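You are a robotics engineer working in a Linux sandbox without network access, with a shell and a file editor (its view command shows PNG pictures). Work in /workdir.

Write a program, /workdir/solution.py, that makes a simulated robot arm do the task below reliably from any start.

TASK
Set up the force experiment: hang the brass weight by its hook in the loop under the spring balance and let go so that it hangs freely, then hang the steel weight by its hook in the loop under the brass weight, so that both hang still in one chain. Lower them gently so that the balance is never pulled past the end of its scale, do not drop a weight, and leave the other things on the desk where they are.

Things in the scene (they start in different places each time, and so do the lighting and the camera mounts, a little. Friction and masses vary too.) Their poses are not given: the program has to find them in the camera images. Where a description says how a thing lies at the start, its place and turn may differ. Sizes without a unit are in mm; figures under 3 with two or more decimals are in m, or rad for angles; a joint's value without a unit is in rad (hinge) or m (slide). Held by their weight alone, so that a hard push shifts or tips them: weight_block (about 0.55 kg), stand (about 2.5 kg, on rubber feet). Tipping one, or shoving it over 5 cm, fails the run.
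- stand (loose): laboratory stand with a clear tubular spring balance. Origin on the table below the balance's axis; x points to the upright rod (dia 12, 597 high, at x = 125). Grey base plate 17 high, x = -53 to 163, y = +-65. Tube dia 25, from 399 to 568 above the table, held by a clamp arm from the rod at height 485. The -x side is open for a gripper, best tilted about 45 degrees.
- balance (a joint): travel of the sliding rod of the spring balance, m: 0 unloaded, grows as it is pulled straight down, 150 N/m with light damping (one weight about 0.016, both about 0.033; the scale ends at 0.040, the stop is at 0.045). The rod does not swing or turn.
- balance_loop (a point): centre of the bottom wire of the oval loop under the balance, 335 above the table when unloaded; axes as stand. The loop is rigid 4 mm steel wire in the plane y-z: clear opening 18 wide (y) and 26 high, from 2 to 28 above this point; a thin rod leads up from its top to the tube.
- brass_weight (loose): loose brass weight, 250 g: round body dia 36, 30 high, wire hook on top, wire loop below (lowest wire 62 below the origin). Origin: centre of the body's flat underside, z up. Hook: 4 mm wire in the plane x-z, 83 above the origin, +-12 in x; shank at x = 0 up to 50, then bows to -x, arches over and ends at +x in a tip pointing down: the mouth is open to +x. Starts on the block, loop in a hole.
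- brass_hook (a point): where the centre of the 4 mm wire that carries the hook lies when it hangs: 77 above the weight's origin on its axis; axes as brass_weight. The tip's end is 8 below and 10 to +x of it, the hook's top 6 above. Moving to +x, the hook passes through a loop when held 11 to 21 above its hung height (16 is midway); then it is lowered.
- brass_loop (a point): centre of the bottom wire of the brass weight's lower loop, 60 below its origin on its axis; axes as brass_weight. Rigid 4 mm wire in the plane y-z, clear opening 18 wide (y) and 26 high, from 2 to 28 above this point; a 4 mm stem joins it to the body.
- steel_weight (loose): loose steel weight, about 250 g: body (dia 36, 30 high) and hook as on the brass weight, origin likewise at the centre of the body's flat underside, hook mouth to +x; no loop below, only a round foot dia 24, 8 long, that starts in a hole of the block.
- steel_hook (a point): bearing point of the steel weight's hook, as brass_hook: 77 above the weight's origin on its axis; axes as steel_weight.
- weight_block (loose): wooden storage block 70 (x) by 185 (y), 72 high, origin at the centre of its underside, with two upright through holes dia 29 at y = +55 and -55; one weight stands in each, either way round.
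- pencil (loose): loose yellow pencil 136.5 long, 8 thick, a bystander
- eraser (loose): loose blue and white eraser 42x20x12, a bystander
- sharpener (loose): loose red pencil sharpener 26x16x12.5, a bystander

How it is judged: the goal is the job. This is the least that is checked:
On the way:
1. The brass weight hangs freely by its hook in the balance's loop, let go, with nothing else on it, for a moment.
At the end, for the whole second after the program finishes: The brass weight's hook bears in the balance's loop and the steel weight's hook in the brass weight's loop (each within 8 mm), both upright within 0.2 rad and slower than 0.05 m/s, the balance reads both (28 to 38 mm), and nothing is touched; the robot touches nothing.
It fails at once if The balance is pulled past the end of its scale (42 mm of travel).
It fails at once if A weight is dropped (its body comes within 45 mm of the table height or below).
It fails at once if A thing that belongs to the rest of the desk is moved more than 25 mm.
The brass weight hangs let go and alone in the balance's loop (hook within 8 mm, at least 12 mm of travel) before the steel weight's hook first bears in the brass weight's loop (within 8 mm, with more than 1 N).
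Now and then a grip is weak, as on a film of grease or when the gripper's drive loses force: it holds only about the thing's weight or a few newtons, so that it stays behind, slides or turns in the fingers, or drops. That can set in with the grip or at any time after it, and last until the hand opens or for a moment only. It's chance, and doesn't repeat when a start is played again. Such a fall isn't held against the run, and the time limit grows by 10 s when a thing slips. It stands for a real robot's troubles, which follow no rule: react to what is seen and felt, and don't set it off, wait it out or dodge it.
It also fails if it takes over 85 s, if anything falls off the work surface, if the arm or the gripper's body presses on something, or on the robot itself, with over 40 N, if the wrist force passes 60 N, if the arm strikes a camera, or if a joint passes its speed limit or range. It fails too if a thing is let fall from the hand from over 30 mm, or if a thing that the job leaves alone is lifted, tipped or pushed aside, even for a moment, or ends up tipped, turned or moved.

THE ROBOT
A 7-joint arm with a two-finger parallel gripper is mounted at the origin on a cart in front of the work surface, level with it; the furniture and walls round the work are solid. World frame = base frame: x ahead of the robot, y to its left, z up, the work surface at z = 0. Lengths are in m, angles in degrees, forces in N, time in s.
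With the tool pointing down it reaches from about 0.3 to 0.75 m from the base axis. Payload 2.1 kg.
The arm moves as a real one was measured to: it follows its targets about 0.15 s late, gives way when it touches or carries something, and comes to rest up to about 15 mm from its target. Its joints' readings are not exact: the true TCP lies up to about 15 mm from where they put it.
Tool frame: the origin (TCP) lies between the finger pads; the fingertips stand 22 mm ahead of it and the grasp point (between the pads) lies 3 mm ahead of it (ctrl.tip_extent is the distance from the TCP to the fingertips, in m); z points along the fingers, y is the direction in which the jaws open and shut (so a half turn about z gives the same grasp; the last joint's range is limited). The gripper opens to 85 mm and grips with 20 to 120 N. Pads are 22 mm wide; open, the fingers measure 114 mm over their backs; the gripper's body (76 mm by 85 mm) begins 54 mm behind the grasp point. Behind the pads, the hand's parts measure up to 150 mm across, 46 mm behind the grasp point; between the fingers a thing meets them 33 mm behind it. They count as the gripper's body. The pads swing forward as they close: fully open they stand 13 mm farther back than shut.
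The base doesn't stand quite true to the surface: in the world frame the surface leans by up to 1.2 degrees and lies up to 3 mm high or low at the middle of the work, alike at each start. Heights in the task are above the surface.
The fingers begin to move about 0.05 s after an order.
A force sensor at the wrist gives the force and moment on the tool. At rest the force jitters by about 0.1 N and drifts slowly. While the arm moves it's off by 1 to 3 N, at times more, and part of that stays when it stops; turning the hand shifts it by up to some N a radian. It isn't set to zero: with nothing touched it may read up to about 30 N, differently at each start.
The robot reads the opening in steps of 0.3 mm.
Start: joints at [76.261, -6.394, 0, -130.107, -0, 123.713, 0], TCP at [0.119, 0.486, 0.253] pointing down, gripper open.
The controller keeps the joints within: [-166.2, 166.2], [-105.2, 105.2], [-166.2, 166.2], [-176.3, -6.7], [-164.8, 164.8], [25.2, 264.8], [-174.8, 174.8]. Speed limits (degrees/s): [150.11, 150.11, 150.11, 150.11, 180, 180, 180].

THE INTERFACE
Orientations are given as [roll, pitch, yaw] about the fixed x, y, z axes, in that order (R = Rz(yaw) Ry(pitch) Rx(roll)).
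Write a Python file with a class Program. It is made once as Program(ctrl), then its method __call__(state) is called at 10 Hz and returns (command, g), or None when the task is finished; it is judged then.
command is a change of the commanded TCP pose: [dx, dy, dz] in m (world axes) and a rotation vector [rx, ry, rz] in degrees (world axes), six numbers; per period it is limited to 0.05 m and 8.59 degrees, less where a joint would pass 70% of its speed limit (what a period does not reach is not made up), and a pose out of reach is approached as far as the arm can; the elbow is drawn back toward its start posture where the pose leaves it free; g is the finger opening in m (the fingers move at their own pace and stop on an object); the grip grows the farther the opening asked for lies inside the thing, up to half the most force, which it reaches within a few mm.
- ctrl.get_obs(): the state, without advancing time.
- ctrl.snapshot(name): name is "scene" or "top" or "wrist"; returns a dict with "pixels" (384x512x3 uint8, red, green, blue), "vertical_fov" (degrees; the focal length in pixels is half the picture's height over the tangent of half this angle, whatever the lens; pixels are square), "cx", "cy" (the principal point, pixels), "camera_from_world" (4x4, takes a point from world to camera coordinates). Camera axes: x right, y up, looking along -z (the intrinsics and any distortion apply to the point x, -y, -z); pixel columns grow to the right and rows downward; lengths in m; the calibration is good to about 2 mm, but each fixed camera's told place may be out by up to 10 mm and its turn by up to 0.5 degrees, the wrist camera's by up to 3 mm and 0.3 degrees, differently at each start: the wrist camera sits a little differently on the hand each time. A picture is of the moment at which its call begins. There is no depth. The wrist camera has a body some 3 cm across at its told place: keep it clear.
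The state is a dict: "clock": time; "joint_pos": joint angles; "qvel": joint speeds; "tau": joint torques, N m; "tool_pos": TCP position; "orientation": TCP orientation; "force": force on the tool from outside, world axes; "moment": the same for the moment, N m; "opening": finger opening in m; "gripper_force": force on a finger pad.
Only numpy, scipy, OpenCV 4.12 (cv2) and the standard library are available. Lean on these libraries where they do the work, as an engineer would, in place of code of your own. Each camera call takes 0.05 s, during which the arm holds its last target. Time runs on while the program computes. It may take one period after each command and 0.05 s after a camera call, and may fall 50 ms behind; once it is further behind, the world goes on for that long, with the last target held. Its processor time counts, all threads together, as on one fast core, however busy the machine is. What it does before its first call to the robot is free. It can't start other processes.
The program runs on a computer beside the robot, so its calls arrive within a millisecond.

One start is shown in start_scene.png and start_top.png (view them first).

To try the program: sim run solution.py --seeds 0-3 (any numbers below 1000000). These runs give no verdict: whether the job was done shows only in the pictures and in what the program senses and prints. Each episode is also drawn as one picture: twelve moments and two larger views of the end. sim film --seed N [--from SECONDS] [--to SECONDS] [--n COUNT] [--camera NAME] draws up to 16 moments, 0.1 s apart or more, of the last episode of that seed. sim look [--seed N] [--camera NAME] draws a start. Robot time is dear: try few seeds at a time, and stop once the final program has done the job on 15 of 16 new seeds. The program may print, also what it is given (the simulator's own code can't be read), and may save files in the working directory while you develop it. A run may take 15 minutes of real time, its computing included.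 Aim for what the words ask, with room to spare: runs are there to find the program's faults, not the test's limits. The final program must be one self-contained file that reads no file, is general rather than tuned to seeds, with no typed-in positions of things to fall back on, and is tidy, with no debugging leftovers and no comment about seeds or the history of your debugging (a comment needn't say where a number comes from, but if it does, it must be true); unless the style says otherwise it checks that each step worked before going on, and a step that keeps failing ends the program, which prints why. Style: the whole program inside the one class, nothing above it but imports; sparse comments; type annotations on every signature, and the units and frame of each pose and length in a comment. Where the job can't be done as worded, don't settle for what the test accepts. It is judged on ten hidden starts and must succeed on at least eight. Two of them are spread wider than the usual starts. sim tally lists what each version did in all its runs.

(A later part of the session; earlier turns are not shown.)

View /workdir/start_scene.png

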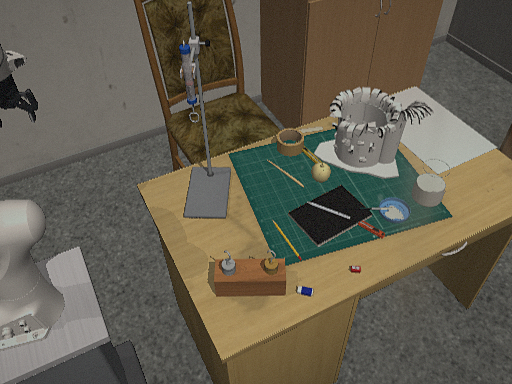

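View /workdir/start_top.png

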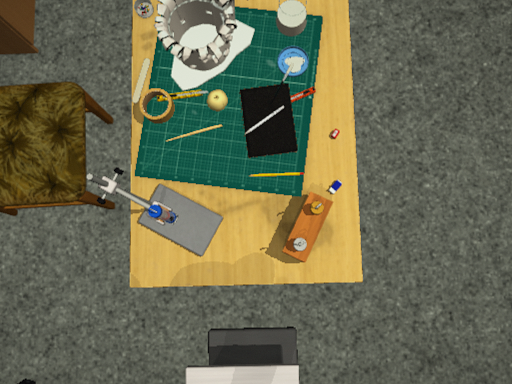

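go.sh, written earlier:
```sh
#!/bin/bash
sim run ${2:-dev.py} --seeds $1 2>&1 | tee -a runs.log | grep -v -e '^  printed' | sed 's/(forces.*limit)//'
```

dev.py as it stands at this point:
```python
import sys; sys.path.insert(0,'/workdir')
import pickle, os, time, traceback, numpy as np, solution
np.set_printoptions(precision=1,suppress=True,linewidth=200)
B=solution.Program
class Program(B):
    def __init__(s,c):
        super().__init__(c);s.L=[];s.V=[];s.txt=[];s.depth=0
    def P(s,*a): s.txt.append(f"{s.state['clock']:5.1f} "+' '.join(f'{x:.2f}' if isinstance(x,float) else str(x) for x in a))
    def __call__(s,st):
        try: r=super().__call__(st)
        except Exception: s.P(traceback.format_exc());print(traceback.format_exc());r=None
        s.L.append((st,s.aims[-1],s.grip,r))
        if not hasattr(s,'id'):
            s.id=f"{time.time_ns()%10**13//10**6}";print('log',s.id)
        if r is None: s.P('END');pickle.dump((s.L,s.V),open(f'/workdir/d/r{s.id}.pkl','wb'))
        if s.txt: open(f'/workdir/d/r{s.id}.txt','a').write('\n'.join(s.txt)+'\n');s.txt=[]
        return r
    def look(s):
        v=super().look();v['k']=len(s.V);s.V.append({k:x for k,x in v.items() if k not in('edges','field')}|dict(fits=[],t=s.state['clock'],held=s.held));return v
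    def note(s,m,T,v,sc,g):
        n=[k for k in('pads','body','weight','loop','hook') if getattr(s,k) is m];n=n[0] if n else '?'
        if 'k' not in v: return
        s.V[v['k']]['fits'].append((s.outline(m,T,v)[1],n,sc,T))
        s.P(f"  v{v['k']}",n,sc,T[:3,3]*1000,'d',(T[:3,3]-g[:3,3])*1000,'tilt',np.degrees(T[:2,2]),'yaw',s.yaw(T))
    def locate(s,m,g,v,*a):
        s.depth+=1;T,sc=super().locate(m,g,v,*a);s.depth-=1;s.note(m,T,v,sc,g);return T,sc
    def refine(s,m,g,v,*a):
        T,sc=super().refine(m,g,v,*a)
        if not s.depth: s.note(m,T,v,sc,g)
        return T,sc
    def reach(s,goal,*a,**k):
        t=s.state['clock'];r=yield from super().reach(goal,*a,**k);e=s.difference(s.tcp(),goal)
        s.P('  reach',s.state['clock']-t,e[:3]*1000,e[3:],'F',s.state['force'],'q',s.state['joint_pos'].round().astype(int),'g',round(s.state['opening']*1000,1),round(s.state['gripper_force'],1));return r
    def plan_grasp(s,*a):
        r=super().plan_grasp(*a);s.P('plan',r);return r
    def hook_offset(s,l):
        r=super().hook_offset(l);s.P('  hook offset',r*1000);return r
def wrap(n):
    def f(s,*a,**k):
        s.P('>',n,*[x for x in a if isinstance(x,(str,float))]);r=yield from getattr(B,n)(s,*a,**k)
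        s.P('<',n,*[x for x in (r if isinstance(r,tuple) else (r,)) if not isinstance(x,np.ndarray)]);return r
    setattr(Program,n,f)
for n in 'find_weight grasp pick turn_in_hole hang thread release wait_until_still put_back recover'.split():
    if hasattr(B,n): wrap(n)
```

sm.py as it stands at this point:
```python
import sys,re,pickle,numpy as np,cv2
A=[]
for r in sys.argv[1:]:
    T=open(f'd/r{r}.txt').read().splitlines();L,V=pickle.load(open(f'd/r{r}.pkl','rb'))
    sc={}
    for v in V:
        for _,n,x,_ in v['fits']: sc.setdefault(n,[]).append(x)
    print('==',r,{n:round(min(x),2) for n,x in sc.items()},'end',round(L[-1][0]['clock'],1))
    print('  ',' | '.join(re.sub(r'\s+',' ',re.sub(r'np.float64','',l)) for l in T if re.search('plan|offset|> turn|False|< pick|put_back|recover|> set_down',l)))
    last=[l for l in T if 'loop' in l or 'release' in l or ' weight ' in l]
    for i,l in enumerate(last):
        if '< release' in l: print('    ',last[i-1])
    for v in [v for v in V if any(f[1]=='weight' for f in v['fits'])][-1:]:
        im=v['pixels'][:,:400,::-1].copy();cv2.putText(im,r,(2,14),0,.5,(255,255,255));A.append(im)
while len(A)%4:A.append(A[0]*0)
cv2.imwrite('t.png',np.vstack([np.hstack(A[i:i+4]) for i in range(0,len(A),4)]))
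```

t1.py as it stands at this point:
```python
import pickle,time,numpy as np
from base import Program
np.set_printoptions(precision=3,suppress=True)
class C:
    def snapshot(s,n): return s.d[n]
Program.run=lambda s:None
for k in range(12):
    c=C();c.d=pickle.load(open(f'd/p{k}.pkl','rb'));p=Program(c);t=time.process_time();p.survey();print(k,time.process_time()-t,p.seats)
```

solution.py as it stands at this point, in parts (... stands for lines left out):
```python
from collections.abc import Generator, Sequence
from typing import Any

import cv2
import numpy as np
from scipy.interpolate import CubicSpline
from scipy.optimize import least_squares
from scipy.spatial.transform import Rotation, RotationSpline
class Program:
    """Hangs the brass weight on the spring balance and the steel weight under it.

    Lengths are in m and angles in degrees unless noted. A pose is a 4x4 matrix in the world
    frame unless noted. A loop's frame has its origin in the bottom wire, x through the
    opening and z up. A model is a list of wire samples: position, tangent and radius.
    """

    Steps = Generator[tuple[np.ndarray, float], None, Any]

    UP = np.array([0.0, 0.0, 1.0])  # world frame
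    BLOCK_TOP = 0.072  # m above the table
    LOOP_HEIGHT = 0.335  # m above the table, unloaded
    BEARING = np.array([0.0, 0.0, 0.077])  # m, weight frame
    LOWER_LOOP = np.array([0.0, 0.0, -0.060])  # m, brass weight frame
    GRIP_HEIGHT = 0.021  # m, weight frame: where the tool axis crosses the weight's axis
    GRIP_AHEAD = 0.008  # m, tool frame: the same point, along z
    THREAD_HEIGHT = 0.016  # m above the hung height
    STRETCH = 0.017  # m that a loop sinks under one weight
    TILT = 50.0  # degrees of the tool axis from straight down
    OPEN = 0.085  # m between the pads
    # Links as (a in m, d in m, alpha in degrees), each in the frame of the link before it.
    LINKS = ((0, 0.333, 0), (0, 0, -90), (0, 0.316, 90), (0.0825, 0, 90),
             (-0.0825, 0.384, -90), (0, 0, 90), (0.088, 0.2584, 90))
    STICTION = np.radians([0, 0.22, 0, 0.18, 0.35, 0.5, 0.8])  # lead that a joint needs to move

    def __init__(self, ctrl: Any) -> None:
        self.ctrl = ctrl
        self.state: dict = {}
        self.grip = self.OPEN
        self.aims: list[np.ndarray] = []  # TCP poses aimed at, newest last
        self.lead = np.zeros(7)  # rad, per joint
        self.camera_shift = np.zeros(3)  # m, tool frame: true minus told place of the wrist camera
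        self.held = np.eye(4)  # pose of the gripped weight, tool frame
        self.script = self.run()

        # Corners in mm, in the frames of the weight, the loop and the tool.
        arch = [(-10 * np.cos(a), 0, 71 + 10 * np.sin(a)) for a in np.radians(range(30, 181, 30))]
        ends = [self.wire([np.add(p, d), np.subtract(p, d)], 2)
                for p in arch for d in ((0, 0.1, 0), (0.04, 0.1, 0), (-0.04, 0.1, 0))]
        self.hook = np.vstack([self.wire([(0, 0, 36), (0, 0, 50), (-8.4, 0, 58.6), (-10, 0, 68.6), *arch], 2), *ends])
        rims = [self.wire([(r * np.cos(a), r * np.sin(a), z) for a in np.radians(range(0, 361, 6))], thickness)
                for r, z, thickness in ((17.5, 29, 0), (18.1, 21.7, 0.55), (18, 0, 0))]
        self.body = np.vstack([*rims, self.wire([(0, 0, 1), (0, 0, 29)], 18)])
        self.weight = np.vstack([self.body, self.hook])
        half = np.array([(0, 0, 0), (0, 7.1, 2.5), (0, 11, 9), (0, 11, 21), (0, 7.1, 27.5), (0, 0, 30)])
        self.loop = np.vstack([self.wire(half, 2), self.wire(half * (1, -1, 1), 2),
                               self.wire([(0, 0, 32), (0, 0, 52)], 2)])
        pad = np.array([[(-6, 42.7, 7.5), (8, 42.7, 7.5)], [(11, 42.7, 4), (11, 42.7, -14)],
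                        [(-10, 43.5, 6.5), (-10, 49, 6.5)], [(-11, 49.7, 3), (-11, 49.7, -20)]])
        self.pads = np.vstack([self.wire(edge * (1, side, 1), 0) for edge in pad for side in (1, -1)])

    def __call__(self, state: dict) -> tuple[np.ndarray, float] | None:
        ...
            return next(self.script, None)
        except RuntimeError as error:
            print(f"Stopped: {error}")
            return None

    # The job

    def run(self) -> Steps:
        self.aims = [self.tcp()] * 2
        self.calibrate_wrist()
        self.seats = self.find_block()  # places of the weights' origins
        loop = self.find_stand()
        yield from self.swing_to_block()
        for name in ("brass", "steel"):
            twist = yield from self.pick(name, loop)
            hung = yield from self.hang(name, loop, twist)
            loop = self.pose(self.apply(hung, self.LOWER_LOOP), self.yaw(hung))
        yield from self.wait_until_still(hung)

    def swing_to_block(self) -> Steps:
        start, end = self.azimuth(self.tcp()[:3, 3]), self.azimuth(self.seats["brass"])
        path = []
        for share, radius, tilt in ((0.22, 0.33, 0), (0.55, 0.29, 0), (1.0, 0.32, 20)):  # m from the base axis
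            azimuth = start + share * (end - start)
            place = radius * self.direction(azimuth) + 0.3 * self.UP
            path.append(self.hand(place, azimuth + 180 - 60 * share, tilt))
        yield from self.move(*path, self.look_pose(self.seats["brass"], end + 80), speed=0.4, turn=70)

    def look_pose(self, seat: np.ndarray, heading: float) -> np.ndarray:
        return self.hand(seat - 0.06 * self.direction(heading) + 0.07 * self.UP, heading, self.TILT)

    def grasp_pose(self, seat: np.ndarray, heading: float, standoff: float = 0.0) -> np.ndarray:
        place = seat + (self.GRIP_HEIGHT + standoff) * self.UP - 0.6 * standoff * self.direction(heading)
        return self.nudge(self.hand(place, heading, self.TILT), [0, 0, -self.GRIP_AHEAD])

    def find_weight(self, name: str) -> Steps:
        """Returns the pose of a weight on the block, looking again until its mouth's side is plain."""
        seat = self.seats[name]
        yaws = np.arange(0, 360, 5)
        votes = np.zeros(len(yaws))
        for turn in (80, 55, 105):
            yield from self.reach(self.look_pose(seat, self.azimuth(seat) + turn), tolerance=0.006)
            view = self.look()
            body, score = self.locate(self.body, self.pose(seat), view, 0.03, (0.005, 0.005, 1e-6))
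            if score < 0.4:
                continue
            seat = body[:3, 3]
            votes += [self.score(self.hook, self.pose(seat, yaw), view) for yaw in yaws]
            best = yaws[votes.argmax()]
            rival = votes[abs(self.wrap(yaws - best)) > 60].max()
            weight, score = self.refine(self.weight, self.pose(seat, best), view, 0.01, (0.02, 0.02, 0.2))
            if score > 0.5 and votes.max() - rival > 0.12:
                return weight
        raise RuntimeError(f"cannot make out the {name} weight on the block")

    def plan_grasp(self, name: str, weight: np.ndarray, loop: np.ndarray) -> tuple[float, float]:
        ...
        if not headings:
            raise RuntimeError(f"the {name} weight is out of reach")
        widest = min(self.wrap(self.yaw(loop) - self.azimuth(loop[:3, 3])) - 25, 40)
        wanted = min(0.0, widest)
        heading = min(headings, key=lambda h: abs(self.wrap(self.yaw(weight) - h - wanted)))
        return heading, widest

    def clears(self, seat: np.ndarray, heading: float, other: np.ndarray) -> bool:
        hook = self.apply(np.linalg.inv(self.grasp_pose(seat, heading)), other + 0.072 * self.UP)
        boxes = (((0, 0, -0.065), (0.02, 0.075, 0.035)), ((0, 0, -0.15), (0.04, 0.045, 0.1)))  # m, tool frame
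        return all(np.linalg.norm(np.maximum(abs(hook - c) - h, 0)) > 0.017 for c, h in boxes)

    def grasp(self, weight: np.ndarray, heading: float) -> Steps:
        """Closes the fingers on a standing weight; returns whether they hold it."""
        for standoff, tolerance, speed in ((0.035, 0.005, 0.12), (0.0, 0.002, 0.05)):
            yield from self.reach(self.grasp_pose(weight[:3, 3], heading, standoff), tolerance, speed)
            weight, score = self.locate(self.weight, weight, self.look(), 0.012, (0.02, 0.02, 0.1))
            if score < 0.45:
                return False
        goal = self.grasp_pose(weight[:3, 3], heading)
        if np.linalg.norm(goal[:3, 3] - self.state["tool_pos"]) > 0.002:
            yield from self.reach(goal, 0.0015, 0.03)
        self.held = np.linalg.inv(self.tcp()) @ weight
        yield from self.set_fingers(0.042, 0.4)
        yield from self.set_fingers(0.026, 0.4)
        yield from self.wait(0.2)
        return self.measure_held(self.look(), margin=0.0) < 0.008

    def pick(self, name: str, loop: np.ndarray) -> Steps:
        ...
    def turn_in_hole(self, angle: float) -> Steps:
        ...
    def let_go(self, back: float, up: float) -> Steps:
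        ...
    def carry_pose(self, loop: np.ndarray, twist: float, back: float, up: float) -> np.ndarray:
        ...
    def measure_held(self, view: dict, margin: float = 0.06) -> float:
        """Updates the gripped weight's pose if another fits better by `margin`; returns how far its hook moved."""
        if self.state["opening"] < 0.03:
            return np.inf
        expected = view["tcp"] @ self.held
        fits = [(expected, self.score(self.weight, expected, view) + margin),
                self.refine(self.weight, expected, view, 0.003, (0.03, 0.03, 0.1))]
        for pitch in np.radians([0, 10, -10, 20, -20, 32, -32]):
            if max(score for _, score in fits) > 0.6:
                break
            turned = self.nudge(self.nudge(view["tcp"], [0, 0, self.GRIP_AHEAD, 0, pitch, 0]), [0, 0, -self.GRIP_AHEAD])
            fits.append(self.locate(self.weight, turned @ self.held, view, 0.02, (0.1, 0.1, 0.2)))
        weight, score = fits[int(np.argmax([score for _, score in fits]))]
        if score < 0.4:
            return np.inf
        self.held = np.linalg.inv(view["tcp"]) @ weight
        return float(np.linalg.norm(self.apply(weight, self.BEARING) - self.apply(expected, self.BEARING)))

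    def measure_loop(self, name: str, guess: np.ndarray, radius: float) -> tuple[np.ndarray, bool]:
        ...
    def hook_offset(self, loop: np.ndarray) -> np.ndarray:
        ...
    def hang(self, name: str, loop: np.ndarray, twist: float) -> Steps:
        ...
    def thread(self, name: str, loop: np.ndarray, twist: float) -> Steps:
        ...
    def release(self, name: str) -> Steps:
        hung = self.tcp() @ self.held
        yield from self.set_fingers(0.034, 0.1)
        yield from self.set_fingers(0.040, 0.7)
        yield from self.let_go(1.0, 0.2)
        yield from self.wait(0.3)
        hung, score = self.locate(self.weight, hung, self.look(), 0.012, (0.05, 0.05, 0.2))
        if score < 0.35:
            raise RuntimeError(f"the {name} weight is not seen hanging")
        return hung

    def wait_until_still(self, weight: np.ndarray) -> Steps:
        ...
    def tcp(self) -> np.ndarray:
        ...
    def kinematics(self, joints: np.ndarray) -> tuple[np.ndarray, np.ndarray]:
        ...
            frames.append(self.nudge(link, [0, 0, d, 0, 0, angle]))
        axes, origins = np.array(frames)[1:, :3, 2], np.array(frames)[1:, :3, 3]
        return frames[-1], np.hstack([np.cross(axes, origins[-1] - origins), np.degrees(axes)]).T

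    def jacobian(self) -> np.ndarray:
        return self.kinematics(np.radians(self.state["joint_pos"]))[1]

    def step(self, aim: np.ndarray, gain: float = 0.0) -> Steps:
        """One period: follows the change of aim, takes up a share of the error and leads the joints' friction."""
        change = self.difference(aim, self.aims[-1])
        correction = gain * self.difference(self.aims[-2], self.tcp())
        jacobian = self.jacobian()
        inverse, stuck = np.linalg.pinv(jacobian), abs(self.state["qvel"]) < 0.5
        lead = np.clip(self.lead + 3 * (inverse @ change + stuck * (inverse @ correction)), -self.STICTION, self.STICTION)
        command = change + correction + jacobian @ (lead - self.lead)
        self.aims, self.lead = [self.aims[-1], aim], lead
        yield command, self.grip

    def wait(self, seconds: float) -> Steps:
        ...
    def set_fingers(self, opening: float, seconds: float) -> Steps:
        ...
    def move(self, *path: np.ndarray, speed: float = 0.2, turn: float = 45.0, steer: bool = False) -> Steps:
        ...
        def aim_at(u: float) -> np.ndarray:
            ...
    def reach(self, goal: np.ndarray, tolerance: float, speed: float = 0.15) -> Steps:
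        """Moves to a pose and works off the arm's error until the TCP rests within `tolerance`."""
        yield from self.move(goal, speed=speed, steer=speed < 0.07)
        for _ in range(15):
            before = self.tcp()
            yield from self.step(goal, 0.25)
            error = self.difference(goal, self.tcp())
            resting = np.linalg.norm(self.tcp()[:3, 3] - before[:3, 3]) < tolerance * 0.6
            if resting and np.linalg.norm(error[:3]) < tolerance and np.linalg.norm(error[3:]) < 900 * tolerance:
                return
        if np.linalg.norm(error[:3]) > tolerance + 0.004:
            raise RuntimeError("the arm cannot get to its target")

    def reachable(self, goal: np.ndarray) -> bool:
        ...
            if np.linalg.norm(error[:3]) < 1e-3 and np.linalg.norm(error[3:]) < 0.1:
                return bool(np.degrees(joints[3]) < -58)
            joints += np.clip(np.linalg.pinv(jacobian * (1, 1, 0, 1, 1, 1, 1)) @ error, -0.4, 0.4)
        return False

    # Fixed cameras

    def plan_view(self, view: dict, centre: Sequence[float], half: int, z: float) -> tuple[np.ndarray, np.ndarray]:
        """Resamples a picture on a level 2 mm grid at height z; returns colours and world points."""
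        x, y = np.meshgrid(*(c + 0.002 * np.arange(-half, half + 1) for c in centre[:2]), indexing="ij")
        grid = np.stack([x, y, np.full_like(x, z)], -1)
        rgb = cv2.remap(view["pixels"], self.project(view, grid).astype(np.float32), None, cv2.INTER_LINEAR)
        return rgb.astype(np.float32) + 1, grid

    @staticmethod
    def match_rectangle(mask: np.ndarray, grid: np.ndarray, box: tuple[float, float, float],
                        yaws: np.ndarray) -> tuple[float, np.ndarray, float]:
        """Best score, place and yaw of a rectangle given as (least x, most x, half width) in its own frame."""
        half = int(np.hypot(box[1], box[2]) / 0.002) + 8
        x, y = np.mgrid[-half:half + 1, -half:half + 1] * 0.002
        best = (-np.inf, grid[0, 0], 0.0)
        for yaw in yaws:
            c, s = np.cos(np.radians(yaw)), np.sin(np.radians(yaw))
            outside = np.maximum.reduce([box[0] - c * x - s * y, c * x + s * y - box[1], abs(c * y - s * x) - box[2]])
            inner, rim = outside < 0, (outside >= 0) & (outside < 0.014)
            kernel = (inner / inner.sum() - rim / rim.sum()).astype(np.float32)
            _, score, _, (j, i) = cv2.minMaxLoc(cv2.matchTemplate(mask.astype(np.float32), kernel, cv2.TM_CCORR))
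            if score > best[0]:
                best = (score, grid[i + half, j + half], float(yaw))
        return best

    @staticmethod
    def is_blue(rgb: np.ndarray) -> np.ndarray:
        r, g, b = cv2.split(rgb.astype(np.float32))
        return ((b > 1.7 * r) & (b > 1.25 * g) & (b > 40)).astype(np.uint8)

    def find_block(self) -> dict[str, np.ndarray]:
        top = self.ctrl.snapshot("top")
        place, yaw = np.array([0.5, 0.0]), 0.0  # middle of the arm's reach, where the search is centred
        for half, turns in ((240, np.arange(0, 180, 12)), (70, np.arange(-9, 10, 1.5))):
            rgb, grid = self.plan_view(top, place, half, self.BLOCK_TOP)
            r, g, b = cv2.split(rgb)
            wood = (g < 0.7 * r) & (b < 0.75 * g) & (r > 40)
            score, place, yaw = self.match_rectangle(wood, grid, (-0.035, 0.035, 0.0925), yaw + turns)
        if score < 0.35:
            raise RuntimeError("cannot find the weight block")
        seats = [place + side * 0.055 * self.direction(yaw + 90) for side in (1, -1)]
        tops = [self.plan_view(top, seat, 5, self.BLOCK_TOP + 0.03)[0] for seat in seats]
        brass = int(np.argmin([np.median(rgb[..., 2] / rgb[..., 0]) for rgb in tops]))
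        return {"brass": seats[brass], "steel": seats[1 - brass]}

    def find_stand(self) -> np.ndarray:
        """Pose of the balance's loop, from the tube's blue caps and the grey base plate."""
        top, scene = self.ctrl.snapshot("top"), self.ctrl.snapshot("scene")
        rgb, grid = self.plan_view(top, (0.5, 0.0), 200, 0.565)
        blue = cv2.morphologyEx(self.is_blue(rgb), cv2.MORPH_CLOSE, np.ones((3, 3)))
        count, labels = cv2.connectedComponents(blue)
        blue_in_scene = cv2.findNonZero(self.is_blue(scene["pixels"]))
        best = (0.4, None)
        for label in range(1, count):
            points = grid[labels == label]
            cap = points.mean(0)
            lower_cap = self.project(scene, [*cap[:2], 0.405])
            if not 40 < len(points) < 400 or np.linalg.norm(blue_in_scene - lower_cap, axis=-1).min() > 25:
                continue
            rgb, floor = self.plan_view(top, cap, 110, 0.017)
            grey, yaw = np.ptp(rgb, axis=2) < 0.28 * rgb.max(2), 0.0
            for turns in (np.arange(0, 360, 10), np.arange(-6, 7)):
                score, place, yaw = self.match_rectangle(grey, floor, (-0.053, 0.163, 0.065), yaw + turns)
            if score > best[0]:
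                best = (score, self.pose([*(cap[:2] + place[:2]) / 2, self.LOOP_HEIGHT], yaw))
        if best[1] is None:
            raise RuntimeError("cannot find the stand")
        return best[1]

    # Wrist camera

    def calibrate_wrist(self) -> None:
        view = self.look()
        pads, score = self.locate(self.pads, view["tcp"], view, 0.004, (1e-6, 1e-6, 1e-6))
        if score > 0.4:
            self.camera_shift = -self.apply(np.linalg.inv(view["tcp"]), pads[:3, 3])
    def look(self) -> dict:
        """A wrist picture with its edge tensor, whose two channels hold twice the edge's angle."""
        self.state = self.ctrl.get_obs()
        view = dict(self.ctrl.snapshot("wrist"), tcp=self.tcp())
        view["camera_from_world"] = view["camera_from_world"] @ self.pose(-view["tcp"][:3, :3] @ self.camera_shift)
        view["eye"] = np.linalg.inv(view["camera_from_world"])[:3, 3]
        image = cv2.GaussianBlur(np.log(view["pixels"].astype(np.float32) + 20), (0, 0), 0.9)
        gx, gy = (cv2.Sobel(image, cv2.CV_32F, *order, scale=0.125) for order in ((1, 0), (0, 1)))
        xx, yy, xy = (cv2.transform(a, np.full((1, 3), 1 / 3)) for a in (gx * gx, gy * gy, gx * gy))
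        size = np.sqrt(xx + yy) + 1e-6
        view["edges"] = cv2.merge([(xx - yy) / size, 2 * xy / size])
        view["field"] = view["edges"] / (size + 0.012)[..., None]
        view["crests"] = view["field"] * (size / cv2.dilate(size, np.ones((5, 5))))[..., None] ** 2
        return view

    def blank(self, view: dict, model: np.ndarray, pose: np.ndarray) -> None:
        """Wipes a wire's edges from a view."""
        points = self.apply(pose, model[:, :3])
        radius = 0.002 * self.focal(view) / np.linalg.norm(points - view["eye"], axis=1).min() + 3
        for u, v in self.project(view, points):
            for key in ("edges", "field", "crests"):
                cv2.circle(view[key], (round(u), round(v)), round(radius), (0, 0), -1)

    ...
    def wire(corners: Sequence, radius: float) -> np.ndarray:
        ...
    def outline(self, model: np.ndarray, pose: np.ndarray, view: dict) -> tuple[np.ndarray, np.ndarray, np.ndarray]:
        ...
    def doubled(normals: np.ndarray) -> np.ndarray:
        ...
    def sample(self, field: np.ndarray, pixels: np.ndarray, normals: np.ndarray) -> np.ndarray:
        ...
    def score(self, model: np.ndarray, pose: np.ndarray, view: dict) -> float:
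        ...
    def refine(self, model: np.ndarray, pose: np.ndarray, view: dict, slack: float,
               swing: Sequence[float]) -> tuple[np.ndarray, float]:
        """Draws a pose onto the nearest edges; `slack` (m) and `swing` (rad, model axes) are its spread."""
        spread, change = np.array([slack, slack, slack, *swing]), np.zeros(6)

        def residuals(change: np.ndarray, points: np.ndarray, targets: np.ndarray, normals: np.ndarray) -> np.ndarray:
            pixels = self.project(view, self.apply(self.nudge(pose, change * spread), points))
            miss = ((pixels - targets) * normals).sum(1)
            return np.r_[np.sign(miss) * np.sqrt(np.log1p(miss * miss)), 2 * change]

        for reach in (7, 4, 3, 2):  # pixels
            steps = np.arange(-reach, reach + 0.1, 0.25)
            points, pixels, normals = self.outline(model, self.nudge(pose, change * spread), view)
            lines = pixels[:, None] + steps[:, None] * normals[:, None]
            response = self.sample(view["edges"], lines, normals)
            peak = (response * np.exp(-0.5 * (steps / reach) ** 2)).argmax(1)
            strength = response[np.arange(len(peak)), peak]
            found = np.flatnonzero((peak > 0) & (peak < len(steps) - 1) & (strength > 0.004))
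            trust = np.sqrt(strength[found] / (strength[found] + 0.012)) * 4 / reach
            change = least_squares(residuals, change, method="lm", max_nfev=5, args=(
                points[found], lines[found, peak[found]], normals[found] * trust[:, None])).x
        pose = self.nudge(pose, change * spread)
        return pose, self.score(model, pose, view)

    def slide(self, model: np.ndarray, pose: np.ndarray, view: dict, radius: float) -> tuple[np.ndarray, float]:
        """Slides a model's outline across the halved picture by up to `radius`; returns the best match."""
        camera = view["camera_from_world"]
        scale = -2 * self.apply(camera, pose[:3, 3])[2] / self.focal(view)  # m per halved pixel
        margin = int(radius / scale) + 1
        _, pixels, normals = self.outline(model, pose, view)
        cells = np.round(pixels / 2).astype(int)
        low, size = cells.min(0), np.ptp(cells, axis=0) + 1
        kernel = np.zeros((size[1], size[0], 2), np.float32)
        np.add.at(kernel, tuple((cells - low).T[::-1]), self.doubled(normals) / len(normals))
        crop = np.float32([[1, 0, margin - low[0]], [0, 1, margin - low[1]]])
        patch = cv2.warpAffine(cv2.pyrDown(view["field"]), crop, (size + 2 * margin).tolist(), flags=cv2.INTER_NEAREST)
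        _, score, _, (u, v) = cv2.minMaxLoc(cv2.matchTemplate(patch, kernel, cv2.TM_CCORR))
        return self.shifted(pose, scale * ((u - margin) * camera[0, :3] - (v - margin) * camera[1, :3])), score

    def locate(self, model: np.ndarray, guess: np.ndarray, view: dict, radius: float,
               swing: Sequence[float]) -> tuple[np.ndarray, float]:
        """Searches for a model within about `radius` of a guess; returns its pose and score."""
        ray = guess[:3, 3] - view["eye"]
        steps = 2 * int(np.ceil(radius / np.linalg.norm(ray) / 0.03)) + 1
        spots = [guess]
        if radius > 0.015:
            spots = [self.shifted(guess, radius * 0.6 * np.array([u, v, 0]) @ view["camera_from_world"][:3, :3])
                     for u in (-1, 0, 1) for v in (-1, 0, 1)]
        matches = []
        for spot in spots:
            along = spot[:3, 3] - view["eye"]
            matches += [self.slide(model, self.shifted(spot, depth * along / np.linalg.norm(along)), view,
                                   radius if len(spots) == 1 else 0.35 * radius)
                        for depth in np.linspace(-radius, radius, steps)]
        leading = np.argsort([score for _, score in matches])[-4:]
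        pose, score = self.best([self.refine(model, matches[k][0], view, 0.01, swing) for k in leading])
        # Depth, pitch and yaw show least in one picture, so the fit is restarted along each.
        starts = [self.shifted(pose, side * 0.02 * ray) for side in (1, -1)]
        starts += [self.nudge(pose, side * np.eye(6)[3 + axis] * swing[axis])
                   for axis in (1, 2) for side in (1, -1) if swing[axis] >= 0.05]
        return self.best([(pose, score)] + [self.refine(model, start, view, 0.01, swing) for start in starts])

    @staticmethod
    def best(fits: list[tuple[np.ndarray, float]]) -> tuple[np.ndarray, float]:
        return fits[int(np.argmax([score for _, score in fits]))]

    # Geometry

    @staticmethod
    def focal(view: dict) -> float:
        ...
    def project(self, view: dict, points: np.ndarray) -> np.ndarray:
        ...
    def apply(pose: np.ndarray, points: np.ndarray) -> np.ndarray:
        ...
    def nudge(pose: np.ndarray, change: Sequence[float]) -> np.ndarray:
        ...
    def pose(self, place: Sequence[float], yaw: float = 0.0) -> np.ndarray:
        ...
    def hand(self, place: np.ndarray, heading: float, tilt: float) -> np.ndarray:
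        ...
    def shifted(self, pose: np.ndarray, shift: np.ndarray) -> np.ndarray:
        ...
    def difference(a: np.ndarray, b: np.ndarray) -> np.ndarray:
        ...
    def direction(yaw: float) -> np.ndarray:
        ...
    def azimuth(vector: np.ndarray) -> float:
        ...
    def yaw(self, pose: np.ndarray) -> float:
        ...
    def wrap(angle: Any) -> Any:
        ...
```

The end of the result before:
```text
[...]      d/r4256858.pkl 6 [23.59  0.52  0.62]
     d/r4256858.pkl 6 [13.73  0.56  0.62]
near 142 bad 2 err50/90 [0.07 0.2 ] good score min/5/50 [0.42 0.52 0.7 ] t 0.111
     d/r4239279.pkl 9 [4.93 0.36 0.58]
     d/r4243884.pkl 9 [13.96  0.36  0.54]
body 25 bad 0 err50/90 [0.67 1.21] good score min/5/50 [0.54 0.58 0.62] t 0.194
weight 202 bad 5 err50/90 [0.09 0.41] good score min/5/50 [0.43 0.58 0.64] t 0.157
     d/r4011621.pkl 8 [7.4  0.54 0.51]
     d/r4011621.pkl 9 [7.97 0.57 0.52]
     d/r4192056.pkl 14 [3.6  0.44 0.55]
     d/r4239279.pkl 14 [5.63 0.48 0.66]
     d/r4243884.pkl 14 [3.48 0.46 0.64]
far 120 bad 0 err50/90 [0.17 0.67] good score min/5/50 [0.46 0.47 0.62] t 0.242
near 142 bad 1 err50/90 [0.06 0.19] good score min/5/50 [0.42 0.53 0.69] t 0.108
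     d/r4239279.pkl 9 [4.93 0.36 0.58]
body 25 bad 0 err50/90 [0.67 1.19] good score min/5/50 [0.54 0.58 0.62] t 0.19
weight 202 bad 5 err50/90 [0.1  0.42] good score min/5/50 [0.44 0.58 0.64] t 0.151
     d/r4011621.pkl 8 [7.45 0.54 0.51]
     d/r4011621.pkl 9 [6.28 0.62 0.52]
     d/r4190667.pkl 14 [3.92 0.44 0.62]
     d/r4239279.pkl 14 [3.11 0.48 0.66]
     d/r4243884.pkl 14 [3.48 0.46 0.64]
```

```bash
cd /workdir; python3 - <<'E'
exec(open('/workdir/ed.py').read())
R('''        view["crests"] = view["field"] * (size / cv2.dilate(size, np.ones((5, 5))))[..., None] ** 2\n''','')
R('for key in ("edges", "field", "crests")','for key in ("edges", "field")')
R('''    def slide(self, model: np.ndarray, pose: np.ndarray, view: dict, radius: float) -> tuple[np.ndarray, float]:
        """Slides a model's outline across the halved picture by up to `radius`; returns the best match."""''','''    def slide(self, model: np.ndarray, pose: np.ndarray, view: dict, halved: np.ndarray, radius: float) -> Fit:
        """Slides a model's outline across the halved edge field by up to `radius`."""''')
R('cv2.pyrDown(view["field"]), crop','halved, crop')
between("        spots = [guess]","        leading =",'''        tiles = (-1, 0, 1) if radius > 0.015 else (0,)
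        halved, matches = cv2.pyrDown(view["field"]), []
        for u, v in product(tiles, tiles):
            across = 0.6 * radius * np.array([u, v, 0]) @ view["camera_from_world"][:3, :3]
            for depth in np.linspace(-radius, radius, steps):
                start = self.shifted(guess, across + depth * (ray + across) / np.linalg.norm(ray + across))
                matches.append(self.slide(model, start, view, halved, radius / len(tiles)))
''')
R("from typing import Any","from itertools import product\nfrom typing import Any")
s=s.replace("-> tuple[np.ndarray, float]:","-> Fit:").replace("list[tuple[np.ndarray, float]]","list[Fit]")
R('''None, Any]
''','''None, Any]
    Fit = tuple[np.ndarray, float]  # a pose and its score

    class Blocked(RuntimeError):
        """The hand has met an unexpected force."""

    class Slipped(RuntimeError):
        """The weight has left the hand, or lies too badly in it to be hung."""
''')
R("        self.script = self.run()","""        self.seats: dict[str, np.ndarray] = {}  # origins of the weights not yet hung, world frame
        self.guard = (np.zeros(3), np.inf)  # reference force and allowed change, N, world axes
        self.script = self.run()""")
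R("    OPEN = 0.085","    TIME_LIMIT = 85.0  # s\n    OPEN = 0.085")
between("    def run(self)","    def swing_to_block",'''    def run(self) -> Steps:
        self.aims = [self.tcp()] * 2
        self.watch_force(20)
        self.calibrate_wrist()
        self.seats = self.find_block()
        loop = self.find_stand()
        yield from self.swing_to_block()
        brass = yield from self.transfer("brass", loop)
        yield from self.move(self.backed(0.035, 0), self.look_pose(self.seats["steel"]))
        steel = yield from self.transfer("steel", self.pose(self.apply(brass, self.LOWER_LOOP), self.yaw(loop)))
        yield from self.wait_until_still(steel)
        print("Both weights hang in one chain.")

    def transfer(self, name: str, loop: np.ndarray) -> Steps:
        """Takes a weight from the block to a loop; returns its pose as it hangs."""
        for _ in range(5):
            weight = yield from self.find_weight(name)
            headings = self.grasp_headings(name, weight[:3, 3])
            # At the stand the hand must head at least 25 degrees to the left of straight out from the base.
            widest = min(self.wrap(self.yaw(loop) - self.azimuth(loop[:3, 3])) - 25, 40)
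            heading = headings[abs(self.wrap(self.yaw(weight) - min(widest, 0) - headings)).argmin()]
            offset = self.wrap(self.yaw(weight) - heading)
            if not (yield from self.grasp(weight, heading)):
                yield from self.let_go(0.03, 0.05)
                continue
            seated = self.tcp() @ self.held
            if not min(-30, widest - 10) < offset < min(widest + 12, 45):
                wanted = np.clip(heading + min(widest, 15) - offset, headings.min(), headings.max())
                yield from self.turn_in_hole(name, wanted - heading)
                continue
            try:
                yield from self.lift(name)
                hung = yield from self.hang(name, loop, max(offset - widest, 0))
            except self.Slipped as slip:
                print(slip)
                yield from self.put_back(name, seated)
            else:
                del self.seats[name]
                return hung
        raise RuntimeError(f"the {name} weight keeps coming out of the grip")

''')
R('self.look_pose(self.seats["brass"], end + 80), speed=0.4, turn=70)','self.look_pose(self.seats["brass"]), speed=0.4, turn=70)')
R('''heading: float) -> np.ndarray:
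        return self.hand(seat - 0.06''','''turn: float = 80.0) -> np.ndarray:
        heading = self.azimuth(seat) + turn
        return self.hand(seat - 0.06''')
R("self.look_pose(seat, self.azimuth(seat) + turn), tolerance=0.006","self.look_pose(seat, turn), tolerance=0.006")
R("            if score < 0.4:\n                continue","            if score < 0.33:\n                continue")
R('''            weight, score = self.refine(self.weight, self.pose(seat, best), view, 0.01, (0.02, 0.02, 0.2))
            if score > 0.5 and''','''            weight, score = self.locate(self.weight, self.pose(seat, best), view, 0.004, (0.02, 0.02, 0.1))
            if score > 0.42 and''')
between("    def plan_grasp(","    def clears(",'''    def grasp_headings(self, name: str, seat: np.ndarray) -> np.ndarray:
        others = [place for other, place in self.seats.items() if other != name]
        headings = [h for h in self.azimuth(seat) + np.arange(45, 160, 3)
                    if all(self.clears(seat, h, o) for o in others) and self.reachable(self.grasp_pose(seat, h, 0.035))]
        if not headings:
            raise RuntimeError(f"the {name} weight is out of reach")
        return np.array(headings)

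''')
R('''other: np.ndarray) -> bool:
''','''other: np.ndarray) -> bool:
        """Whether the hand's knuckles and body stay clear of the other weight's hook."""
''')
R("(0.02, 0.02, 0.1))\n            if score < 0.45:","(0.02, 0.02, 0.1))\n            if score < 0.4:")
between("        return self.measure_held(self.look(), margin","    # Motion",'''        return self.measure_held(self.look(), margin=0.0) < 0.008 and self.grips_firmly()

    def grips_firmly(self) -> bool:
        return self.state["gripper_force"] > 40 and self.state["opening"] > 0.03

    def turn_in_hole(self, name: str, angle: float) -> Steps:
        """Turns the gripped weight where it stands, so that it can be gripped anew from behind its hook."""
        weight = self.shifted(self.tcp() @ self.held, 0.002 * self.UP)
        path = [self.pose(weight[:3, 3], share * angle) @ self.pose(-weight[:3, 3]) @ weight @ np.linalg.inv(self.held)
                for share in (0.25, 0.5, 0.75, 1.0)]
        yield from self.move(*path, turn=25, steer=True)
        self.seats[name] = weight[:3, 3]
        yield from self.let_go(0.03, 0.05)

    def lift(self, name: str) -> Steps:
        start = self.tcp()
        for height, speed in ((0.015, 0.03), (0.075 if name == "brass" else 0.03, 0.06)):
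            yield from self.move(self.shifted(start, height * self.UP), speed=speed, steer=True)
            if self.measure_held(self.look()) > 0.003 or not self.grips_firmly():
                raise self.Slipped(f"The {name} weight slipped while it was lifted.")

    def put_back(self, name: str, seated: np.ndarray) -> Steps:
        """Stands the weight in its hole again, if it is still in the hand, and lets go."""
        self.watch_force(20)
        if np.linalg.norm(self.state["tool_pos"][:2] - seated[:2, 3]) > 0.04:
            above = self.shifted(seated, (0.085 if name == "brass" else 0.035) * self.UP) @ np.linalg.inv(self.held)
            yield from self.move(self.backed(0.04, 0), self.shifted(above, 0.07 * self.UP), above, speed=0.16, turn=40)
            if self.measure_held(self.look()) < np.inf:
                yield from self.reach(self.shifted(seated, (0.07 if name == "brass" else 0.02) * self.UP)
                                      @ np.linalg.inv(self.held), 0.0015, 0.04)
        if self.state["opening"] > 0.03:
            self.watch_force(8)
            with suppress(self.Blocked):
                yield from self.reach(seated @ np.linalg.inv(self.held), 0.002, 0.04)
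            self.watch_force(20)
            if (self.tcp() @ self.held)[2, 3] - seated[2, 3] > 0.006:
                raise RuntimeError(f"the {name} weight does not go back into its hole")
        yield from self.let_go(0.03, 0.05)

    def let_go(self, back: float, up: float) -> Steps:
        yield from self.set_fingers(self.OPEN, 0.5)
        yield from self.move(self.backed(back, up), speed=0.1)

    def backed(self, back: float, up: float) -> np.ndarray:
        """The present aim, drawn back against the hand's heading and raised."""
        aim = self.aims[-1]
        return self.shifted(aim, up * self.UP - back * self.direction(self.azimuth(aim[:3, 2])))

    def carry_pose(self, loop: np.ndarray, twist: float, back: float, up: float) -> np.ndarray:
        """TCP pose that holds the weight upright with its bearing point `back` and `up` from the loop."""
        yaw = self.yaw(loop) + twist
        place = loop[:3, 3] - back * self.direction(yaw) + up * self.UP - self.BEARING
        return self.pose(place, yaw) @ np.linalg.inv(self.held)

    def measure_held(self, view: dict, margin: float = 0.08) -> float:
        """Updates the gripped weight's pose if another fits better by `margin`; returns how far its hook moved."""
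        if self.state["opening"] < 0.03:
            return np.inf
        expected, swing = view["tcp"] @ self.held, (0.03, 0.06, 0.1)
        fits = [(expected, self.score(self.weight, expected, view) + margin)]
        fits += [self.refine(self.weight, self.nudge(expected, [0, 0, -slide]), view, 0.003, swing)
                 for slide in (0, 0.004, 0.008)]
        for pitch in np.radians([0, 12, -12, 25, -25]):
            if self.best(fits)[1] > 0.55:
                break
            turned = self.nudge(self.nudge(view["tcp"], [0, 0, self.GRIP_AHEAD, 0, pitch, 0]), [0, 0, -self.GRIP_AHEAD])
            fits.append(self.locate(self.weight, turned @ self.held, view, 0.015, swing))
        weight, score = self.best(fits)
        if score < 0.36:
            return np.inf
        self.held = np.linalg.inv(view["tcp"]) @ weight
        return float(np.linalg.norm(self.apply(weight, self.BEARING) - self.apply(expected, self.BEARING)))

    def measure_loop(self, name: str, guess: np.ndarray, radius: float) -> tuple[np.ndarray, bool]:
        """Measures the held weight and the loop in one picture; returns the loop and whether it was seen."""
        view = self.look()
        if self.measure_held(view) == np.inf:
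            raise self.Slipped(f"The {name} weight is no longer seen in the hand.")
        self.blank(view, self.hook, view["tcp"] @ self.held)
        swing = (0.02, 0.02, 0.04) if name == "brass" else (0.03, 0.03, 0.12)
        loop, score = self.locate(self.loop, self.pose(guess[:3, 3], self.yaw(guess)), view, radius, swing)
        return (loop, True) if score > 0.36 else (guess, False)

    def check_hold(self, name: str) -> None:
        tilt = np.degrees(np.arccos(-self.held[2, 2]))
        height = self.apply(np.linalg.inv(self.held), [0, 0, self.GRIP_AHEAD])[2]
        if not -6 < tilt - self.TILT < 15 or height > self.GRIP_HEIGHT + 0.012:
            raise self.Slipped(f"The {name} weight has shifted too far in the fingers.")

    def hook_offset(self, loop: np.ndarray) -> np.ndarray:
        """The held weight's bearing point in the loop's frame."""
        return self.apply(np.linalg.inv(loop) @ self.tcp() @ self.held, self.BEARING)

    def hang(self, name: str, loop: np.ndarray, twist: float) -> Steps:
        """Hangs the held weight in a loop, turned by `twist` to it, and lets go; returns the weight's pose."""
        first = self.carry_pose(loop, twist, 0.07, 0.05)
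        raised = self.backed(0, max(0.03, min(first[2, 3], 0.25) - self.aims[-1][2, 3]))
        yield from self.move(raised, self.carry_pose(loop, twist, 0.095, 0.05), first, speed=0.16, turn=40)
        for side, up in ((0, 0.05), (0.02, 0.06), (-0.02, 0.04), (0, 0.03)):
            viewpoint = self.shifted(self.carry_pose(loop, twist, 0.07, up), side * loop[:3, 1])
            yield from self.reach(viewpoint, 0.005)
            loop, seen = self.measure_loop(name, loop, 0.03)
            self.check_hold(name)
            if seen:
                loop, seen = yield from self.line_up(name, loop, twist)
            if seen and (yield from self.thread(name, loop, twist)):
                return (yield from self.release(name, loop))
        raise RuntimeError(f"the {name} weight's hook does not find the loop")

    def line_up(self, name: str, loop: np.ndarray, twist: float) -> Steps:
        """Brings the hook before the loop; returns the loop and whether two looks agree on it."""
        for _ in range(3):
            goal = self.carry_pose(loop, twist, 0.026, self.THREAD_HEIGHT)
            yield from self.reach(goal, 0.003, 0.06)
            loop, seen = self.measure_loop(name, loop, 0.01)
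            self.check_hold(name)
            if not seen:
                break
            if np.linalg.norm(self.difference(self.carry_pose(loop, twist, 0.026, self.THREAD_HEIGHT), goal)[:3]) < 0.006:
                return loop, True
        return loop, False

    def thread(self, name: str, loop: np.ndarray, twist: float) -> Steps:
        """Passes the hook through the loop and lowers it onto the wire, or else draws it out again."""
        yield from self.reach(self.carry_pose(loop, twist, 0.018, self.THREAD_HEIGHT), 0.002, 0.025)
        hooked = False
        try:
            self.watch_force(3)
            yield from self.reach(self.carry_pose(loop, twist, 0, self.THREAD_HEIGHT), 0.002, 0.02)
            near, _ = self.measure_loop(name, loop, 0.006)
            if np.linalg.norm(self.hook_offset(near) - self.THREAD_HEIGHT * self.UP) < 0.014:
                hooked = yield from self.lower(name, near if self.gap(near, loop) < 0.004 else loop, twist)
        except self.Blocked:
            print(f"The {name} weight's hook met resistance.")
        except self.Slipped:
            hooked = self.state["opening"] < 0.03  # it has left the fingers; `release` sees whether the loop caught it
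        self.watch_force(20)
        if not hooked:
            for back in (max(-self.hook_offset(loop)[0], 0), 0.035):
                yield from self.reach(self.carry_pose(loop, twist, back, self.THREAD_HEIGHT), 0.003, 0.03)
        return hooked

    def lower(self, name: str, loop: np.ndarray, twist: float) -> Steps:
        """Lowers the threaded hook until the spring carries the weight; returns whether it does."""
        self.watch_force(6)
        before = self.state["force"].copy()
        yield from self.reach(self.carry_pose(loop, twist, 0, -self.STRETCH), 0.0012, 0.02)
        for _ in range(10):
            push = (self.state["force"] - before) * (1, 1, 0)
            if np.linalg.norm(push) < 1.0:
                break
            yield from self.step(self.shifted(self.aims[-1], 0.0004 * np.clip(push, -3, 3)))
        pulled, seen = self.measure_loop(name, self.shifted(loop, -self.STRETCH * self.UP), 0.01)
        if seen and loop[2, 3] - pulled[2, 3] > 0.01 and np.linalg.norm(self.hook_offset(pulled)) < 0.005:
            return True
        return not seen and self.state["force"][2] - before[2] > 1.5

    def release(self, name: str, loop: np.ndarray) -> Steps:
        expected = self.pose(loop[:3, 3] - self.BEARING - self.STRETCH * self.UP, self.yaw(loop))
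        yield from self.set_fingers(0.034, 0.1)
        yield from self.set_fingers(0.040, 0.7)
        yield from self.let_go(0.05, 0.01)
        for _ in range(3):
            yield from self.wait(0.3)
            hung, score = self.locate(self.weight, expected, self.look(), 0.012, (0.04, 0.04, 0.15))
            if score > 0.36 and self.gap(hung, expected) < 0.015:
                return hung
        raise RuntimeError(f"the {name} weight is not seen hanging in the loop")

    def wait_until_still(self, weight: np.ndarray) -> Steps:
        calm, last = 0, self.state["clock"]
        deadline = max(self.TIME_LIMIT - 2, last + 1)
        while calm < 6:
            if last > deadline:
                raise RuntimeError("the weights hang, but have not come to rest")
            yield from self.wait(0.1)
            now, _ = self.refine(self.weight, weight, self.look(), 0.005, (0.05, 0.05, 0.1))
            calm = calm + 1 if self.gap(now, weight) / (self.state["clock"] - last) < 0.02 else 0  # m/s
            weight, last = now, self.state["clock"]

''')
R("from itertools","from contextlib import suppress\nfrom itertools")
R('''    def step(self''','''    def watch_force(self, allowed: float) -> None:
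        self.guard = (self.state["force"].copy(), allowed)

    def step(self''')
R('''        change = self.difference(aim, self.aims[-1])
        corr''','''        if np.linalg.norm(self.state["force"] - self.guard[0]) > self.guard[1]:
            raise self.Blocked("the hand presses on something")
        change = self.difference(aim, self.aims[-1])
        corr''')
R('raise RuntimeError("the arm cannot get to its target")','raise self.Blocked("the arm cannot get to its target")')
R("tolerance + 0.004","tolerance + 0.006")
R('''    @staticmethod
    def difference(''','''    @staticmethod
    def gap(a: np.ndarray, b: np.ndarray) -> float:
        return float(np.linalg.norm(a[:3, 3] - b[:3, 3]))

    @staticmethod
    def difference(''')
R("np.linalg.norm(self.difference(self.carry_pose(loop, twist, 0.026, self.THREAD_HEIGHT), goal)[:3])","self.gap(self.carry_pose(loop, twist, 0.026, self.THREAD_HEIGHT), goal)")
R("np.linalg.norm(self.tcp()[:3, 3] - before[:3, 3])","self.gap(self.tcp(), before)")
R('np.linalg.norm(goal[:3, 3] - self.state["tool_pos"])','self.gap(goal, self.tcp())')
# fixed cameras
between("    def match_rectangle(","        half = int(np.hypot",'''    def match_rectangle(mask: np.ndarray, grid: np.ndarray, box: tuple[float, float, float],
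                        yaws: np.ndarray) -> tuple[np.ndarray, float, float]:
        """Best place, yaw and score of a rectangle given as (least x, most x, half width) in its own frame."""
''')
R("best = (-np.inf, grid[0, 0], 0.0)","best = (grid[0, 0], 0.0, -np.inf)")
R("""            if score > best[0]:
                best = (score, grid[i + half, j + half], float(yaw))""","""            if score > best[2]:
                best = (grid[i + half, j + half], float(yaw), score)""")
between("        place, yaw = np.array([0.5, 0.0])","        if score < 0.35",'''        matches = []
        for redness in (0.62, 0.7, 0.78):
            place, yaw = self.SEARCH_CENTRE, 0.0
            for half, turns in ((240, np.arange(0, 180, 12)), (70, np.arange(-9, 10, 1.5))):
                rgb, grid = self.plan_view(top, place, half, self.BLOCK_TOP)
                r, g, b = cv2.split(rgb)
                wood = (g < redness * r) & (b < 0.8 * g) & (r > 30)
                place, yaw, score = self.match_rectangle(wood, grid, (-0.035, 0.035, 0.0925), yaw + turns)
            matches.append((place, yaw, score))
        place, yaw, score = self.best(matches)
''')
R("    def best(fits: list[Fit]) -> Fit:\n        return fits[int(np.argmax([score for _, score in fits]))]",'''    def best(candidates: list[tuple]) -> tuple:
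        """The candidate whose last entry, its score, is highest."""
        return candidates[int(np.argmax([candidate[-1] for candidate in candidates]))]''')
R("top, (0.5, 0.0), 200","top, self.SEARCH_CENTRE, 200")
R("    BLOCK_TOP =","    SEARCH_CENTRE = (0.5, 0.0)  # m, world frame: middle of the arm's reach\n    BLOCK_TOP =")
between("        blue_in_scene =","    # Wrist camera",'''        blue_in_scene = np.argwhere(self.is_blue(scene["pixels"]))[:, ::-1]
        stands = [(np.eye(4), 0.0)]
        for label in range(1, count):
            points = grid[labels == label]
            if not 30 < len(points) < 400:
                continue
            cap = points.mean(0)
            rgb, plate = self.plan_view(top, cap, 110, 0.017)
            grey, yaw = np.ptp(rgb, axis=2) < 0.33 * rgb.max(2), 0.0
            for turns in (np.arange(0, 360, 10), np.arange(-6, 7)):
                place, yaw, score = self.match_rectangle(grey, plate, (-0.053, 0.163, 0.065), yaw + turns)
            lower_cap = self.project(scene, np.array([*cap[:2], 0.405]))
            confirmed = np.linalg.norm(blue_in_scene - lower_cap, axis=1).min(initial=np.inf) < 25  # pixels
            stands.append((self.pose([*(cap[:2] + place[:2]) / 2, self.LOOP_HEIGHT], yaw), score * (1 + confirmed) / 2))
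        loop, score = self.best(stands)
        if score < 0.39:
            raise RuntimeError("cannot find the stand")
        return loop

''')
save()
d=open('dev.py').read()
d=d.replace("""    def plan_grasp(s,*a):
        r=super().plan_grasp(*a);s.P('plan',r);return r
""","""    def measure_held(s,v,**k):
        s.depth+=1;g=v['tcp']@s.held;r=super().measure_held(v,**k);s.depth-=1;T=v['tcp']@s.held
        s.note(s.weight,T,v,s.score(s.weight,T,v),g)
        if r>.002: s.P('  held moved',r*1000)
        return r
""").replace("grasp pick turn_in_hole hang thread","grasp lift turn_in_hole hang line_up thread")
open('dev.py','w').write(d)
d=open('sm.py').read().replace("plan|offset|> turn|False|< pick|","> grasp|> hang|moved|offset|> turn|False|")
d=d.replace("    last=[","    G=[s['gripper_force'] for s,_,g,_ in L];w=[round(L[i][0]['clock'],1) for i in range(3,len(L)) if L[i][2]<.027 and L[i-2][2]<.027 and G[i]<50]\n    if w: print('    WEAK',w)\n    last=[")
open('sm.py','w').write(d)
E
cat > t8.py <<'E'
from solution import *
import pickle,time
class C:
    def snapshot(s,n):
        v=dict(s.d[n]);v['pixels']=(v['pixels']*s.g).clip(0,255).astype(np.uint8);return v
for k in range(12):
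    c=C();c.d=pickle.load(open(f'd/p{k}.pkl','rb'));s=Program(c);o=[]
    for g in ((1,1,1),(1.12,1,.85),(.88,1,1.15),(.55,.55,.55),(1.35,1.35,1.35)):
        c.g=np.array(g)
        try: L=s.find_stand();B=s.find_block();x=np.r_[L[:2,3]*1000,s.yaw(L),B['brass'][:2]*1000]
        except RuntimeError as e: o.append(str(e));continue
        if not o: x0=x
        o.append(round(abs(x-x0).max(),1))
    print(k,x0.round(),*o)
E
python3 t8.py; python3 bench.py
```

```text
0 [ 512.  141.   90.  557. -185.] 0.0 450.2 1.2 0.5 0.0
1 [ 559.  101.   71.  587. -261.] 0.0 1.2 0.3 0.5 1.2
2 [ 505.   26.   41.  604. -223.] 0.0 0.3 0.2 0.1 0.1
3 [ 581.   96.   81.  465. -179.] 0.0 1.1 0.8 0.2 0.1
4 [ 508.   -2.   49.  529. -229.] 0.0 1.6 1.4 0.1 1.0
5 [ 507.   95.   84.  609. -260.] 0.0 2.0 0.7 0.3 2.0
6 [ 490.  101.   40.  531. -121.] 0.0 0.9 0.9 0.0 0.0
7 [ 507.  130.   38.  469. -145.] 0.0 0.1 1.0 1.0 1.0
8 [ 537.  138.   87.  576. -252.] 0.0 cannot find the stand 1.0 1.0 2.0
9 [ 502.   52.   84.  498. -166.] 0.0 cannot find the stand 0.8 0.1 2.0
10 [ 487.   98.   37.  554. -128.] 0.0 1.3 0.1 0.6 0.0
11 [ 552.    6.   67.  552. -120.] 0.0 2.0 0.1 2.0 2.0
far 120 bad 0 err50/90 [0.16 0.68] good score min/5/50 [0.46 0.47 0.62] t 0.219
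near 142 bad 1 err50/90 [0.06 0.19] good score min/5/50 [0.42 0.53 0.69] t 0.104
     d/r4239279.pkl 9 [4.93 0.36 0.58]
body 25 bad 0 err50/90 [0.63 1.21] good score min/5/50 [0.54 0.58 0.62] t 0.17
weight 202 bad 5 err50/90 [0.1  0.42] good score min/5/50 [0.44 0.58 0.64] t 0.147
     d/r4011621.pkl 8 [7.45 0.54 0.51]
     d/r4011621.pkl 9 [6.28 0.62 0.52]
     d/r4190667.pkl 14 [3.92 0.44 0.62]
     d/r4239279.pkl 14 [3.11 0.48 0.66]
     d/r4243884.pkl 14 [3.48 0.46 0.64]
```

```bash
cd /workdir; python3 - <<'E'
exec(open('/workdir/ed.py').read())
R('''    def plan_view(''','''    def balanced(self, camera: str) -> dict:
        """A picture with the light's tint taken out, as judged by its least coloured half."""
        view = dict(self.ctrl.snapshot(camera))
        rgb = view["pixels"][::4, ::4].reshape(-1, 3) + 1.0
        saturation = np.ptp(rgb, axis=1) / rgb.max(1)
        tint = np.median(rgb[saturation <= np.median(saturation)], axis=0)
        view["pixels"] = cv2.transform(view["pixels"], np.diag(tint.min() / tint))
        return view

    def plan_view(''')
s=s.replace('self.ctrl.snapshot("top")','self.balanced("top")').replace('self.ctrl.snapshot("scene")','self.balanced("scene")')
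R("(b > 40)","(b > 30)")
save()
E
python3 t8.py
cat > f1.py <<'E'
import sys; sys.path.insert(0,'/workdir')
import dev, numpy as np
class Program(dev.Program):
    "dev only: forces a turn in the hole for the brass weight, and a put-back of the steel weight from the stand"
    n=0;m=0
    def grasp_headings(s,name,seat):
        h=super().grasp_headings(name,seat);s.n+=1
        return h
    def transfer(s,name,loop):
        if name=='brass':
            w=yield from s.find_weight(name);h=s.grasp_headings(name,w[:3,3]).max()
            ok=yield from s.grasp(w,h);yield from s.turn_in_hole(name,-40.)
        return (yield from super().transfer(name,loop))
    def check_hold(s,name):
        super().check_hold(name)
        if name=='steel':
            s.m+=1
            if s.m==2: raise s.Slipped('injected')
E
cat > f2.py <<'E'
import sys; sys.path.insert(0,'/workdir')
import dev, numpy as np
class Program(dev.Program):
    "dev only: a put-back of the brass weight from the stand, then a wrong loop height for it"
    m=0;t=0
    def check_hold(s,name):
        super().check_hold(name);s.m+=1
        if s.m==2: raise s.Slipped('injected')
    def thread(s,name,loop,twist):
        s.t+=1
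        if s.t==1: loop=s.shifted(loop,np.array([0,0,-.013]))
        return (yield from super().thread(name,loop,twist))
E
./go.sh 5 f1.py & ./go.sh 2 f2.py; wait
```

```text
0 [ 513.  142.   90.  555. -185.] 0.0 1.4 0.0 0.1 0.0
1 [ 559.  101.   71.  587. -261.] 0.0 0.0 1.2 1.2 1.2
2 [ 505.   26.   41.  604. -223.] 0.0 0.0 0.1 0.1 0.0
3 [ 581.   96.   81.  465. -179.] 0.0 0.0 0.0 0.0 0.0
4 [ 509.   -1.   49.  529. -229.] 0.0 0.1 0.1 0.1 0.2
5 [ 506.   95.   84.  609. -260.] 0.0 0.0 0.0 0.1 2.0
6 [ 490.  101.   40.  531. -121.] 0.0 2.0 0.0 0.0 0.0
7 [ 507.  130.   38.  469. -145.] 0.0 0.0 0.1 0.0 1.0
8 [ 538.  137.   88.  576. -252.] 0.0 0.0 0.0 0.3 2.0
9 [ 502.   51.   84.  498. -164.] 0.0 2.0 0.0 0.0 0.1
10 [ 487.   99.   37.  554. -128.] 0.0 0.0 0.1 2.0 2.0
11 [ 552.    6.   67.  550. -120.] 0.0 0.1 0.0 0.0 0.2
seed 5: ran (54.88 s, 2.73 s of it while the program computed)
  peaks : {'wrist_N': 7.43, 'joint_speed': 0.62}
    log 4860149
    injected
    Stopped: the steel weight does not go back into its hole
seed 5 drawn, picture: /workdir/pics/film_28_5.png
1 run
seed 2: ran (82.92 s, 3.67 s of it while the program computed)
  peaks : {'wrist_N': 6.33, 'joint_speed': 0.62}
    log 4859051
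    injected
    The brass weight's hook met resistance.
    Both weights hang in one chain.
seed 2 drawn, picture: /workdir/pics/film_27_2.png
1 run
```

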